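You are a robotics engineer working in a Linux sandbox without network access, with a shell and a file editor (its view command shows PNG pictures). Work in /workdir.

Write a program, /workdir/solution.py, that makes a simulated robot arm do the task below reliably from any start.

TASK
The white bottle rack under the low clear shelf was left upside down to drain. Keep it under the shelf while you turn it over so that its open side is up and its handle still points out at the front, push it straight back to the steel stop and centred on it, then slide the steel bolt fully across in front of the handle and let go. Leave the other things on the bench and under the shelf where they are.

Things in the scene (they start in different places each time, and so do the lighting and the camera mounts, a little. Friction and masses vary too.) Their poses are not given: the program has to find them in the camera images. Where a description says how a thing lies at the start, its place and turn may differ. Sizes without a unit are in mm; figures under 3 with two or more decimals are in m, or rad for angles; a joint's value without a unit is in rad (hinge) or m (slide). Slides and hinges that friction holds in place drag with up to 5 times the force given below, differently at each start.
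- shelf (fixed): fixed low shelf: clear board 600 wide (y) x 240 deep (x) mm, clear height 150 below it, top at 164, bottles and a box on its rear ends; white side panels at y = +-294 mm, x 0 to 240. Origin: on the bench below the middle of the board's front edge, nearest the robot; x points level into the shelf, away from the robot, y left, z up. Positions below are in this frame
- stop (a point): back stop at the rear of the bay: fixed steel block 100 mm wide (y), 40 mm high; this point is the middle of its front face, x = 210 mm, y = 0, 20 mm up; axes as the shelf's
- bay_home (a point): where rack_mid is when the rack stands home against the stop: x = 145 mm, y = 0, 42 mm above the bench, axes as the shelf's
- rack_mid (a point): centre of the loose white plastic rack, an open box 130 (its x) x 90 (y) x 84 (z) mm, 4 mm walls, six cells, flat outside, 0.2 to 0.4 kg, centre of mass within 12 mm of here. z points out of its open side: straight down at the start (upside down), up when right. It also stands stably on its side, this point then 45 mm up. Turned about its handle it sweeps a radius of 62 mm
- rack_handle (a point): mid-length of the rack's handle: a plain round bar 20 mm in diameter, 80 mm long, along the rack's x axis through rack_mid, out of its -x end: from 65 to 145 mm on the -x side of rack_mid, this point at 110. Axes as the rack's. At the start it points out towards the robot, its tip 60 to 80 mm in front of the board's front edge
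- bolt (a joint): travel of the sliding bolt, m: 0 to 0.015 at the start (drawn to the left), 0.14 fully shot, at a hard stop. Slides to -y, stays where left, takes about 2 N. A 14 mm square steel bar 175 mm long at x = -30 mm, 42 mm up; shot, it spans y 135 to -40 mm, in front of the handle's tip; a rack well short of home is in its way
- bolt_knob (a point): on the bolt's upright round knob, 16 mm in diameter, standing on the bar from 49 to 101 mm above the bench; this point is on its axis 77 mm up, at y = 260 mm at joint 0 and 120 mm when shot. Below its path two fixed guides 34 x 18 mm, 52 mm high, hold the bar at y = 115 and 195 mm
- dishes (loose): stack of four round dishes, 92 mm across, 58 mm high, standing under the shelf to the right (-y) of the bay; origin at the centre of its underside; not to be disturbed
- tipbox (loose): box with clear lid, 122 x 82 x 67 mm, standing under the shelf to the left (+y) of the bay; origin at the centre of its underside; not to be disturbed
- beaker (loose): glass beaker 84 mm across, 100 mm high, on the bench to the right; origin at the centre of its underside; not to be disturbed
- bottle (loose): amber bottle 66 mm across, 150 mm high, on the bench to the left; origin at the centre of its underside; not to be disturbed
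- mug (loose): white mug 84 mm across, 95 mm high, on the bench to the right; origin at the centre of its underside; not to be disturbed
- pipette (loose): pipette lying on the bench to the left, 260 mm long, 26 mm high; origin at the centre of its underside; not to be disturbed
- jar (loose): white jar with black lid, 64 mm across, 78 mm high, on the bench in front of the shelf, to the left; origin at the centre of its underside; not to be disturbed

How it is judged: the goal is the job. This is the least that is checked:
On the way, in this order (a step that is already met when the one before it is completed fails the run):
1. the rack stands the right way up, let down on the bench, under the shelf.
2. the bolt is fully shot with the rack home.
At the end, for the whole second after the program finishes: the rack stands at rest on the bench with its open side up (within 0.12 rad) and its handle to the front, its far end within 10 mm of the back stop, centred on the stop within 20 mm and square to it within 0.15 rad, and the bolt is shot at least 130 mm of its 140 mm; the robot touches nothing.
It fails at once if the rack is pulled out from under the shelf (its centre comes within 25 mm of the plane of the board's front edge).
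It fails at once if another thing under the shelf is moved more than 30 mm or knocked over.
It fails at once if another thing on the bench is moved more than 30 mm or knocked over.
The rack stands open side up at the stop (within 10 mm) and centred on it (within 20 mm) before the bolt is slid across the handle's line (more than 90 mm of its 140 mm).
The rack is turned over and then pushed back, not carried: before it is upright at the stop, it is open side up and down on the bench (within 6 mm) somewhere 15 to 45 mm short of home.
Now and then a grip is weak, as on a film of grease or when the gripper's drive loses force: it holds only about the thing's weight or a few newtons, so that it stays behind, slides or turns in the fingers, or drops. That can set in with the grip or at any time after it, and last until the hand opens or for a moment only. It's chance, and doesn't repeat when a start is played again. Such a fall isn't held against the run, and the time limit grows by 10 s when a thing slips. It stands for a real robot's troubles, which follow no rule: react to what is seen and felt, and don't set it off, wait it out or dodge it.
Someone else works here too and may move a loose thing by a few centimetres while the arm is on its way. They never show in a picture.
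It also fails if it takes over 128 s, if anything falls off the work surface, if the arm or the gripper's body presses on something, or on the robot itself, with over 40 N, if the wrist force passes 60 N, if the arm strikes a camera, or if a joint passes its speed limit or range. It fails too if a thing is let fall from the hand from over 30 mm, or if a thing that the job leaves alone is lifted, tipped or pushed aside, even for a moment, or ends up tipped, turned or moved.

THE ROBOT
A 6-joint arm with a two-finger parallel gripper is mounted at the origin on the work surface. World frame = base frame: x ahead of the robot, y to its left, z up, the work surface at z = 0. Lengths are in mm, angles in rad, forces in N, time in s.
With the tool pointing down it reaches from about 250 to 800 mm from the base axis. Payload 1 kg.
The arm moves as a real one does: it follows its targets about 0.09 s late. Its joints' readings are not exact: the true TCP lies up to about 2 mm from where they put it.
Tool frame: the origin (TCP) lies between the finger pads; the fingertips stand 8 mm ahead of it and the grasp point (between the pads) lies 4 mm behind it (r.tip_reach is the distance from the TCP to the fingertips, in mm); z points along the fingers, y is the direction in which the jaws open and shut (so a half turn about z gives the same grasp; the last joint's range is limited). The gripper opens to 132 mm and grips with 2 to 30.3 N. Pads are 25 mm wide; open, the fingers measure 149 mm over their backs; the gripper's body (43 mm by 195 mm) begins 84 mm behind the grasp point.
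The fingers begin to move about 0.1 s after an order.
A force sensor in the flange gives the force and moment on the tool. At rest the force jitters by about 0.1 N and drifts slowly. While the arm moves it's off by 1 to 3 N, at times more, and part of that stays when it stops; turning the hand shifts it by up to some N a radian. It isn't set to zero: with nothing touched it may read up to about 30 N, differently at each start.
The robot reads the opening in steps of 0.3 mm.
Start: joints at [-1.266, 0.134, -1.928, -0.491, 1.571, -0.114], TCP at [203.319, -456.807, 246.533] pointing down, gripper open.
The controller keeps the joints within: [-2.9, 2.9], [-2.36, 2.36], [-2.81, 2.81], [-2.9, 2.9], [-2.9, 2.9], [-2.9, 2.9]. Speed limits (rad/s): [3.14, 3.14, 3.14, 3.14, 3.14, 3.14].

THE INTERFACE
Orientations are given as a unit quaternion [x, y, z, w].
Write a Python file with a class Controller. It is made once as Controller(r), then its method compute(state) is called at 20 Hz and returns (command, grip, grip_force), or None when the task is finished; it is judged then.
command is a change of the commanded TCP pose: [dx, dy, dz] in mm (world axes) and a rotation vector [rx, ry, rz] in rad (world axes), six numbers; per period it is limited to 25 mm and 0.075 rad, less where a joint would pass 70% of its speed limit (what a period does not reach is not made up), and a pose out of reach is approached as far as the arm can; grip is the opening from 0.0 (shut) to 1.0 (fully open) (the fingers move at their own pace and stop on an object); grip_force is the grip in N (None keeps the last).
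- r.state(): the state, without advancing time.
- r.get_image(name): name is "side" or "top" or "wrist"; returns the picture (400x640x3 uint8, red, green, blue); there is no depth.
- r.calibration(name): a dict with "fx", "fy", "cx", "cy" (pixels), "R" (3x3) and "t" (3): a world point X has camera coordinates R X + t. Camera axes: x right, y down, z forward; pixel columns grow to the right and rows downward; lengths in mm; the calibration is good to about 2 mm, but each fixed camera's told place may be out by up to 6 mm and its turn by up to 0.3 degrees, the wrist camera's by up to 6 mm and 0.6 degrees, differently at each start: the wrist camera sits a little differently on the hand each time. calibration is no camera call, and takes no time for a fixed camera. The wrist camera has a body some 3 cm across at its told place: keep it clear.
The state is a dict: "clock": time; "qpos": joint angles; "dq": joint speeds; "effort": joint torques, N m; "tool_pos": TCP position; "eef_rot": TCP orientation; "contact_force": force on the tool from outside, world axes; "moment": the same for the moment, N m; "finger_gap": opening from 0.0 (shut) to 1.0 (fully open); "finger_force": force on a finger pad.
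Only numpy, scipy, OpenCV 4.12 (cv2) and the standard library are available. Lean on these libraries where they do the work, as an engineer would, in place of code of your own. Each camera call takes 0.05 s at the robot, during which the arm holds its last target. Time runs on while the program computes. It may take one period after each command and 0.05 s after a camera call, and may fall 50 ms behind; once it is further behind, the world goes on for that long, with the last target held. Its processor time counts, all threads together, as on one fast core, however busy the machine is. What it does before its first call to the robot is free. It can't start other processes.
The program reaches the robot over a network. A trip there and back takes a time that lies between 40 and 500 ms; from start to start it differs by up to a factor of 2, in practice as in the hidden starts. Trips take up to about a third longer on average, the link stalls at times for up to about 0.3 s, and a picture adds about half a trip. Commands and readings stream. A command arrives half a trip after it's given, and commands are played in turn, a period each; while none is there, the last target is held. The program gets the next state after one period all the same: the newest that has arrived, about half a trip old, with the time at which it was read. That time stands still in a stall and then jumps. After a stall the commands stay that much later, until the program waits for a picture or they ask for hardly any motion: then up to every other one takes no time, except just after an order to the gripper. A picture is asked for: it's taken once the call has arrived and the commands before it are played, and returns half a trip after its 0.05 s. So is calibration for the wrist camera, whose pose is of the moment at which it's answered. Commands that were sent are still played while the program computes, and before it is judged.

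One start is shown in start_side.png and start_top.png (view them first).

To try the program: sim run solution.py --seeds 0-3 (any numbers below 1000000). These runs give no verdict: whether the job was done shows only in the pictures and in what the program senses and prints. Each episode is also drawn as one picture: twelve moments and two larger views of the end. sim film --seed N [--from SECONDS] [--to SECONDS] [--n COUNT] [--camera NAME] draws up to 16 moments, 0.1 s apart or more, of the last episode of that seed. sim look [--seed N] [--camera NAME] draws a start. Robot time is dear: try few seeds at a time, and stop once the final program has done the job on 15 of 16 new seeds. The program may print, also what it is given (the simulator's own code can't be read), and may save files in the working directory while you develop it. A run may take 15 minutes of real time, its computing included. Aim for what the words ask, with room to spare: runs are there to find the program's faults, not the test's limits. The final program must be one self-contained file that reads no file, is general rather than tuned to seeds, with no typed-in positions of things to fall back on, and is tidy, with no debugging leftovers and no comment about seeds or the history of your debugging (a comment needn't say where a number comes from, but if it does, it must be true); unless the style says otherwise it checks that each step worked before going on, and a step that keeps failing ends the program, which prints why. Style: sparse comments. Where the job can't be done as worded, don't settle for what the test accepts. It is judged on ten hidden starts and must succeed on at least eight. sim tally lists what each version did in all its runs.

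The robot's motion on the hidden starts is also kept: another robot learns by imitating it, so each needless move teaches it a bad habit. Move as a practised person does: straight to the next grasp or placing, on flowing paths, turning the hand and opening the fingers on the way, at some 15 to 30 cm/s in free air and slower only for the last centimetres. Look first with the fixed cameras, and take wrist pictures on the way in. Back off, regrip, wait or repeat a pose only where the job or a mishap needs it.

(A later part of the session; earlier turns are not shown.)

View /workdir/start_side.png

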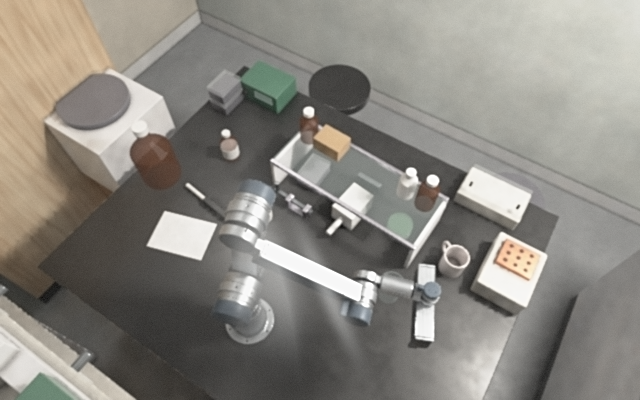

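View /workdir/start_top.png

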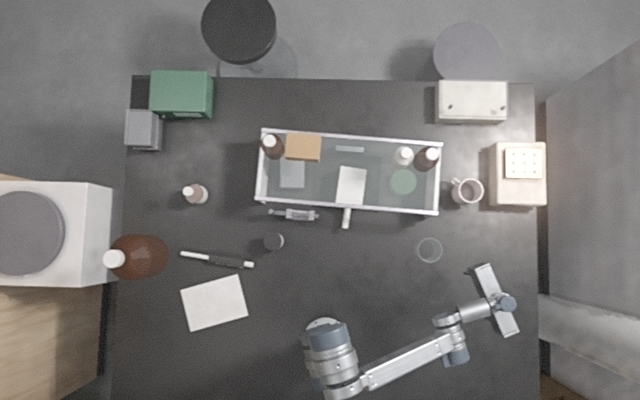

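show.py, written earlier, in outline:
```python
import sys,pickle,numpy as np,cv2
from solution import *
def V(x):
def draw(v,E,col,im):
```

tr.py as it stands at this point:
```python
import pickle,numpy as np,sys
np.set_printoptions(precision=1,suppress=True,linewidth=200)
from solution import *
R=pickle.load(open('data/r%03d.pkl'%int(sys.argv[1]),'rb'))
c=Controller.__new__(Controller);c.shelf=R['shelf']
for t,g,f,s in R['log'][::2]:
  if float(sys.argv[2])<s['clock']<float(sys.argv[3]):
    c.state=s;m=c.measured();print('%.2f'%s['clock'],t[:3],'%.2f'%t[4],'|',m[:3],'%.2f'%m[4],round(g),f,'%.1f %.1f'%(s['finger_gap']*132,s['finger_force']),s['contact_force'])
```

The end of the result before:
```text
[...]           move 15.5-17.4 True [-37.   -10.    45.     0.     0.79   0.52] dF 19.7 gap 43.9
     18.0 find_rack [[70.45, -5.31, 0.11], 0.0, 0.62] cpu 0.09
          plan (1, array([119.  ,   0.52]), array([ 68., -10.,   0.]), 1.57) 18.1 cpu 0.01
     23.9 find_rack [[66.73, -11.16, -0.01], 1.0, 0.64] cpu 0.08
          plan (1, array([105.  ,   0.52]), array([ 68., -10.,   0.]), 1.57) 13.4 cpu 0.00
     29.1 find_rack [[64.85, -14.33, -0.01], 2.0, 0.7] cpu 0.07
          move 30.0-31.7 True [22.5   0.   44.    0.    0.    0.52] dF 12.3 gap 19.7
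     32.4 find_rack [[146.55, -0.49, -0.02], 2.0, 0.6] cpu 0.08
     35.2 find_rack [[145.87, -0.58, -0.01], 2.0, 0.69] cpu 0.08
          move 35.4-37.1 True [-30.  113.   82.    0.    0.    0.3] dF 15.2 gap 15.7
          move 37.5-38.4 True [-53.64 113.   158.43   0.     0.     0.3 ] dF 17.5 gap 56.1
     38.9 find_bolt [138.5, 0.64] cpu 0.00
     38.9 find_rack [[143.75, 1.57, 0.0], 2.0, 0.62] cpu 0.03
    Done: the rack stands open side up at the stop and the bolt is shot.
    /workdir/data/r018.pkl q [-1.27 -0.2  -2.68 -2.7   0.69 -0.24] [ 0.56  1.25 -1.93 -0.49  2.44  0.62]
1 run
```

```bash
cd /workdir; python3 tr.py 17 24.5 27.5; cat > t11.py <<'E'
from show import *
T=[]
for n in map(int,sys.argv[1:]):
  R=pickle.load(open('data/r%03d.pkl'%n,'rb'))
  tops=[a[0][0][1] for name,a,o in R['calls'] if name=='find_rack' and a[0][0][2]['fx']>400];first=R['calls'][0][1][0][1]
  g=lambda im:cv2.GaussianBlur(cv2.cvtColor(im,cv2.COLOR_RGB2GRAY),(0,0),.6)[100:300,170:520]
  a,b=g(first),g(tops[-2]);T.append(cv2.resize(cv2.convertScaleAbs(np.dstack([a,a,b]),alpha=1.3),None,fx=1.8,fy=1.8))
cv2.imwrite('v.png',np.vstack([np.hstack(T[i:i+3]) for i in range(0,len(T),3)]))
E
python3 t11.py 4 6 8 9 10 11 12 14 15 16 17 18; awk 'length>120{print FILENAME": "FNR}' solution.py; sed -n '/^# -* control/,$p' solution.py
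```

View /workdir/v.png

```text
24.55 [-62.5   3.4  42. ] 0.00 | [-63.1   3.5  41.6] -0.00 0 30 42.3 0.0 [ 4.2  0.7 -8.5]
24.65 [-62.5   3.4  42. ] 0.00 | [-63.2   3.3  41.3] -0.00 0 30 23.5 0.0 [ 4.1  0.1 -8.2]
24.77 [-62.5   3.4  42. ] 0.00 | [-63.1   3.1  41.6] -0.00 0 30 19.4 30.0 [ 3.4  0.1 -9.4]
24.86 [-62.2   3.3  42.1] 0.00 | [-62.9   3.1  42. ] -0.00 0 30 19.4 30.0 [ 3.2 -0.2 -9.6]
24.97 [-60.5   2.7  42.4] 0.00 | [-62.6   3.2  42.5] -0.00 0 30 19.7 13.3 [ 4.4 -0.5 -9.6]
25.07 [-56.3   1.6  43.1] 0.00 | [-62.5   3.2  42.8] -0.00 0 30 19.7 13.2 [ 3.7 -0.8 -9.6]
25.14 [-49.7   0.5  43.7] 0.00 | [-62.5   3.2  42.9] -0.00 0 30 19.7 13.2 [ 3.6 -0.5 -9.3]
25.27 [-41.5   0.1  44. ] 0.00 | [-62.4   3.2  42.9] -0.00 0 30 19.7 13.2 [ 4.  -1.1 -9.5]
25.37 [-32.6   0.   44. ] 0.00 | [-62.2   3.3  43. ] -0.00 0 30 19.7 13.2 [ 2.8 -1.1 -8.1]
25.48 [-23.6   0.   44. ] 0.00 | [-59.8   1.9  42.9] -0.00 0 30 19.7 13.2 [ 2.5 -0.  -8.1]
25.57 [-14.6   0.   44. ] 0.00 | [-54.5   0.4  43.4] -0.00 0 30 19.7 13.2 [ 2.  -0.5 -8.8]
25.68 [-5.6  0.  44. ] 0.00 | [-46.   -0.6  44. ] -0.00 0 30 19.7 13.2 [ 2.4 -0.9 -7.8]
25.70 [ 3.1  0.  44. ] 0.00 | [-43.6  -0.7  44.2] -0.00 0 30 19.7 13.2 [ 2.7 -2.  -8.3]
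25.80 [10.5  0.  44. ] 0.00 | [-34.1  -0.3  44.4] -0.00 0 30 19.4 29.9 [ 2.1  1.3 -9.4]
25.98 [15.4  0.  44. ] 0.00 | [-17.8  -0.   44.5] -0.00 0 18 19.4 29.9 [ 2.3  1.1 -9.7]
26.07 [18.5  0.  44. ] 0.00 | [-8.7 -0.2 44.6] -0.00 0 18 19.4 29.9 [  2.9   1.3 -10.3]
26.14 [20.7  0.  44. ] 0.00 | [-2.6 -0.3 44.7] -0.00 0 18 19.4 29.9 [  2.8   1.3 -10. ]
26.24 [22.  0. 44.] 0.00 | [ 5.9 -0.4 44.8] -0.00 0 18 19.7 17.9 [  3.3   1.1 -10.3]
26.34 [22.5  0.  44. ] 0.00 | [12.6 -0.5 45.1] -0.00 0 18 19.7 17.9 [  2.6   0.4 -10.3]
26.48 [22.5  0.  44. ] 0.00 | [16.2 -0.6 45.1] -0.00 0 18 19.7 17.9 [  2.2   0.6 -10. ]
26.55 [22.5  0.  44. ] 0.00 | [17.4 -0.6 44.9] -0.00 44 18 19.7 17.9 [  2.8   0.7 -10. ]
26.65 [22.5  0.  44. ] 0.00 | [20.2 -0.5 45.3] -0.00 44 18 19.7 17.9 [ 2.5  0.7 -9.5]
27.47 [21.8  0.1 43.9] 0.00 | [23.4 -0.5 45.9] 0.00 44 18 43.9 0.0 [ 3.2  0.8 -8.8]
# ---------------------------------------------------------------- control

class Controller:
    def __init__(self, r):
        self.r = r
        self.state = r.state()
        self.shelf = np.zeros(3)
        self.read_pose()
        self.gap, self.force = FULL_GAP, FIRM
        self.mount_error = None
        self.likely = (DOWN,)
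        self.tries = Counter()
        self.steps = self.job()

    def compute(self, state):
        self.state = state
        try:
            next(self.steps)
        except StopIteration:
            return None
        except Failure as failure:
            print("Stopped:", failure)
            return None
        position, rotation = self.tool_pose(self.target)
        command = np.r_[position - self.position, (rotation * self.rotation.inv()).as_rotvec()]
        self.position, self.rotation = position, rotation
        return command, self.gap / FULL_GAP, self.force

    def tool_pose(self, hand):
        R, t = level_frame(self.shelf)
        return R @ backed_off(hand, -GRASP_DEPTH)[:3] + t, Rotation.from_matrix(R) * hand_rotation(hand)

    def hand_pose(self, position, rotation):
        turn = Rotation.from_euler("z", -self.shelf[2]) * rotation * Rotation.from_euler("x", np.pi)
        return backed_off(np.r_[into(position, self.shelf), turn.as_euler("ZXY") * [1, 1, -1]], GRASP_DEPTH)

    def measured(self):
        return self.hand_pose(self.state["tool_pos"], Rotation.from_quat(self.state["eef_rot"]))

    def read_pose(self):
        """Count the next commands from where the arm rests."""
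        self.position, self.rotation = self.state["tool_pos"], Rotation.from_quat(self.state["eef_rot"])
        self.target = self.measured()

    def set_shelf(self, pose):
        self.shelf = pose
        self.target = self.hand_pose(self.position, self.rotation)

    @property
    def opening(self):
        return self.state["finger_gap"] * FULL_GAP

    # ------------------------------------------------------------ motion

    def wait(self, seconds):
        for _ in range(round(seconds / PERIOD)):
            yield

    def move(self, *legs, stop=None, limit=FORCE_LIMIT):
        """Flow through (hand pose, speed) legs. False if `stop` or a collision ends it early."""
        poses = np.array([self.target] + [pose for pose, _ in legs])
        steps = np.diff(poses, axis=0)
        durations = np.max([np.linalg.norm(steps[:, :3], axis=1) / [speed for _, speed in legs],
                            np.linalg.norm(steps[:, 3:], axis=1) / TURN_RATE,
                            abs(np.diff(arm_shape(poses, self.shelf)[0], axis=0)).max(1) / JOINT_RATE], 0)
        times = np.r_[0, np.cumsum(durations + 1e-3)]
        window = np.hanning(11 if times[-1] > 0.3 else 5)[1:-1]
        ticks = np.arange(2 - len(window), np.ceil(times[-1] / PERIOD) + len(window)) * PERIOD
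        path = np.stack([np.convolve(np.interp(ticks, times, values), window / window.sum(), "valid")
                         for values in poses.T], 1)
        for self.target in path:
            yield
            if np.linalg.norm(self.state["contact_force"] - self.free_force) > limit:
                yield from self.relieve()
                return False
            if stop and stop():
                return False
        return True

    def relieve(self):
        """Take the target back to where the hand was when it met resistance."""
        for self.target in np.linspace(self.target, self.measured(), 5)[1:]:
            yield
        yield from self.wait(0.6)

    def grip(self, width, force):
        """Shut the fingers; true if they hold a thing of this width."""
        self.gap, self.force = 0, force
        recent = []
        for _ in range(50):
            yield
            if not recent or self.state["clock"] > recent[-1][0]:
                recent = recent[-1:] + [(self.state["clock"], self.opening)]
                if self.opening < width + 3 and abs(recent[0][1] - self.opening) < 0.5:
                    break
        return abs(self.opening - width) < 3

    def release(self, gap):
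        self.gap = max(gap, self.opening)
        yield from self.wait(0.25)

    # ------------------------------------------------------------ looking

    def picture(self, name):
        image = self.r.get_image(name)
        self.state = self.r.state()
        if self.gap > 0:
            self.free_force = self.state["contact_force"]
        return image

    def top_view(self):
        cal = self.r.calibration("top")
        return View(self.picture("top"), cal, cal["R"], cal["t"])

    def bay_from_top(self):
        """A picture from the top camera, less what the shelf's rail and the hand cover."""
        view = self.without_rail(self.top_view().seen_from(*level_frame(self.shelf_in_top)))
        view.hide(hand_rotation(self.target).apply(Scene.BODY * [1.8, 1.2, 1.1]) + self.target[:3])
        return view

    def tool_view(self):
        return View(self.picture("wrist"), *self.wrist_mount)

    def wrist_view(self, tool_view):
        """A picture taken at the present pose, in the shelf's frame."""
        hand = self.measured()
        R, tcp = hand_rotation(hand).as_matrix(), backed_off(hand, -GRASP_DEPTH)[:3]
        view = tool_view.seen_from(R.T, self.mount_error - R.T @ tcp)
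        for side in (-1, 1):
            finger = grid([-14, 14], side * (self.opening / 2 + np.array([-1, 12])), [10, -90])
            view.hide(finger @ R.T + tcp)
        view.hide(grid([-22, 22], np.array([-1, 1]) * (self.opening / 2 + 35), [-74, -90]) @ R.T + tcp)
        return view

    @staticmethod
    def without_rail(view):
        view.hide(grid([-2, 15], np.linspace(-300, 300, 41), [148, 166]))
        return view

    def find_shelf(self):
        top = self.top_view()
        self.shelf_in_top, score = find_shelf(top)
        if score < 0.4:
            raise Failure("the shelf is not seen")
        self.set_shelf(self.shelf_in_top)
        self.first_top = top.seen_from(*level_frame(self.shelf_in_top))
        cal = self.r.calibration("wrist")
        R = Rotation.from_quat(self.state["eef_rot"]).as_matrix()
        self.wrist_mount = cal, cal["R"] @ R, cal["R"] @ self.state["tool_pos"] + cal["t"]
        self.first_shot = self.tool_view(), self.opening

    def calibrate(self, tool_view):
        """Correct the wrist camera by the fingers, then the shelf's pose by the wrist camera."""
        self.mount_error = find_mount_error([self.first_shot, (tool_view, self.opening)])
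        error, score = find_shelf_error(self.wrist_view(tool_view))
        if score < 0.4:
            raise Failure("the bolt's guides are not seen")
        R, t = level_frame(self.shelf)
        self.set_shelf(self.shelf + np.r_[R[:2, :2] @ error[:2], error[2]])

    def survey(self, *legs):
        """Go to where the wrist camera overlooks the bay; find the rack and what stands around."""
        overlook = backed_off(np.array([-55, 0, 42, 0, 0.3, 0.25]), 115)
        yield from self.move(*legs, (overlook, FAST))
        top = self.bay_from_top()
        tool_view = self.tool_view()
        if np.linalg.norm(self.state["tool_pos"] - self.position) > 5:
            self.read_pose()
        if self.mount_error is None:
            self.calibrate(tool_view)
        wrist = self.without_rail(self.wrist_view(tool_view))
        green = View(top.image, top.cal, top.R, top.t, mix=(-2, 4, -2))
        jar, jar_score = find_jar(wrist, self.first_top)
        beaker, beaker_score = find_disc(top, 42, 100, (-230, -50), (-350, -140))
        self.scene = Scene(self.shelf, tool_view.eye + [0, 0, GRASP_DEPTH],
                           jar if jar_score > 0.35 else None, beaker if beaker_score > 0.35 else None,
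                           find_disc(green, 46, 58, (45, 200), (-245, -105))[0], find_tipbox(top)[0])
        rough = self.search_bay(top, {self.likely[0]: 0})
        rack = find_rack([top, wrist], rough.pose, 20, 0.13, self.odds())
        return rack if rack.score > 0.5 else None

    def odds(self):
        """The facings that the rack may have; those that the last move does not explain are handicapped."""
        others = {facing: 0.2 for facing in range(4) if facing not in self.likely and self.tries}
        return dict.fromkeys(self.likely, 0) | others

    @staticmethod
    def search_bay(top, odds):
        return find_rack([top], np.array([100.0, 0, 0]), 68, 0.6, odds)

    def check_from_top(self):
        """The rack, if the top camera clearly shows it open side up."""
        rack = self.search_bay(self.bay_from_top(), {UP: 0, DOWN: 0})
        return rack if rack.score > 0.45 and rack.facing == UP else None

    def look_again(self):
        yield from self.release(HANDLE_GAP)
        legs = [(backed_off(self.target, 60), MEDIUM)] if self.target[2] < 110 else []
        self.gap = HANDLE_GAP
        return (yield from self.survey(*legs))

    def glance(self, pose):
        """The rack, if a close look finds it near where it was put and facing as it should."""
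        yield from self.wait(0.1)
        view = self.without_rail(self.wrist_view(self.tool_view()))
        rack = find_rack([view], pose, 20, 0.24, self.odds())
        close = (abs(rack.pose - pose) < [15, 25, 0.22]).all()
        return rack if close and rack.score > 0.42 and rack.facing in self.likely else None

    # ------------------------------------------------------------ the job

    def take_handle(self, rack, hand):
        self.gap = HANDLE_GAP
        offset = into(self.target[:3], rack.pose) - [0, 0, hand[2]]
        if np.hypot(*offset[1:]) < 13:
            legs = [(hand, SLOW)]
        else:
            legs = [(backed_off(hand, APPROACH), MEDIUM), (backed_off(hand, 15), MEDIUM), (hand, SLOW)]
            if self.target[2] < 110:
                legs.insert(0, (backed_off(self.target, APPROACH), MEDIUM))
        return (yield from self.move(*legs, limit=TOUCH_LIMIT)) and (yield from self.grip(20, FIRM))

    def handle_lost(self):
        return self.opening < 12

    def quarter_turn(self, rack, turn):
        """Turn the rack, swing the open hand round the handle for the next grip and look."""
        rolling, lowering = turn_path(rack, turn)
        if not (yield from self.take_handle(rack, rolling[0])):
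            return None
        facing = (rack.facing + turn.way) % 4
        self.likely = facing, rack.facing
        legs = [(rolling[1], SLOW), *((hand, MEDIUM) for hand in rolling[2:-1]), (rolling[-1], CREEP)]
        if not (yield from self.move(*legs, stop=self.handle_lost)):
            return None
        if len(lowering):
            self.gap = LOOSE_GAP
            if not (yield from self.move(*((hand, SLOW) for hand in lowering))):
                return None
        yield from self.release(HANDLE_GAP)
        if facing == UP:
            hand = self.scene.plan_push(turn.goal)[0][0]
        else:
            hand = on_handle(turn.goal, self.scene.best_hold(turn.goal, 45, turn.way * LEAN)[0], 45, turn.way * LEAN)
        if not (yield from self.move((hand, SLOW))):
            return None
        return (yield from self.glance(turn.goal))

    def shift(self, rack):
        goal = self.scene.plan_shift(rack)
        z = half_sizes(rack.facing)[1]
        start, end = on_handle([rack.pose, goal], PUSH_HOLDS[0], [z, z + 2], 0)
        if not ((yield from self.take_handle(rack, start)) and (yield from self.move((end, SLOW)))):
            return None
        yield from self.release(HANDLE_GAP)
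        return (yield from self.glance(goal))

    def push_home(self, rack):
        """Line the rack up on the bench and slide it to the stop, where grip and arm give a little."""
        (start, lined_up, near, end), _ = self.scene.plan_push(rack.pose)

        def watch():
            if self.target[0] > near[0] - 5:
                self.force = YIELDING
            return self.handle_lost()

        if not ((yield from self.take_handle(rack, start))
                and (yield from self.move((lined_up, SLOW), (near, 90), (end, CREEP), stop=watch))):
            return None
        yield from self.release(HANDLE_GAP)
        return self.check_from_top()

    @staticmethod
    def is_home(rack, slack):
        return rack is not None and rack.facing == UP and (abs(rack.pose - HOME) < [slack, 14, 0.09]).all()

    def stand_rack_home(self, rack):
        while not self.is_home(rack, 6):
            if rack is None:
                self.attempt("find the rack")
                rack = yield from self.look_again()
                if rack is not None:
                    self.tries["find the rack"] = 0
                continue
            self.likely = (rack.facing,)
            if rack.facing == UP:
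                self.attempt("push the rack home")
                rack = yield from self.push_home(rack)
            elif turn := self.scene.plan_turn(rack):
                self.attempt("turn the rack on its side" if rack.facing == DOWN else "turn the rack upright")
                rack = yield from self.quarter_turn(rack, turn)
            else:
                self.attempt("make room to turn the rack")
                rack = yield from self.shift(rack)

    def attempt(self, step):
        self.tries[step] += 1
        if self.tries[step] > TRIES:
            raise Failure(f"could not {step} in {TRIES} tries")

    def shoot_bolt(self):
        """True once the bolt is seen shot; False if the rack is no longer home."""
        def knob(travel):
            return np.array([KNOB_X, KNOB_Y - travel, 82, 0, 0, 0.3])

        travel = 10
        legs = [(backed_off(self.target, 30), MEDIUM), (backed_off(self.target, 85), FAST)]
        while True:
            self.attempt("shoot the bolt")
            hand = knob(travel)
            legs += [(backed_off(hand, 55), FAST), (backed_off(hand, 15), MEDIUM), (hand, SLOW)]
            self.gap = KNOB_GAP
            if (yield from self.move(*legs, limit=TOUCH_LIMIT)):
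                self.gap, self.force = 0, LIGHT
                yield from self.wait(0.1)
                if not self.is_home(self.check_from_top(), 8):
                    return False
                if (yield from self.grip(16, LIGHT)):
                    yield from self.move((knob(BOLT_TRAVEL - 6), MEDIUM), (knob(BOLT_TRAVEL + 7), CREEP))
                    yield from self.wait(0.1)
            yield from self.release(KNOB_GAP)
            yield from self.move((backed_off(self.target, 80), MEDIUM))
            yield from self.wait(0.1)
            view = self.wrist_view(self.tool_view())
            travel, score = find_bolt(view, -3, BOLT_TRAVEL + 6)
            if travel > BOLT_TRAVEL - 5.5 and score > 0.25:
                if not self.is_home(find_rack([self.without_rail(view)], HOME, 20, 0.24, {UP: 0}), 8):
                    raise Failure("the bolt is shot, but the rack has left the stop")
                return True
            legs = []

    def job(self):
        self.find_shelf()
        self.gap = HANDLE_GAP
        rack = yield from self.survey()
        yield from self.stand_rack_home(rack)
        while not (yield from self.shoot_bolt()):
            yield from self.stand_rack_home(None)
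        print("Done: the rack stands open side up at the stop and the bolt is shot.")
```

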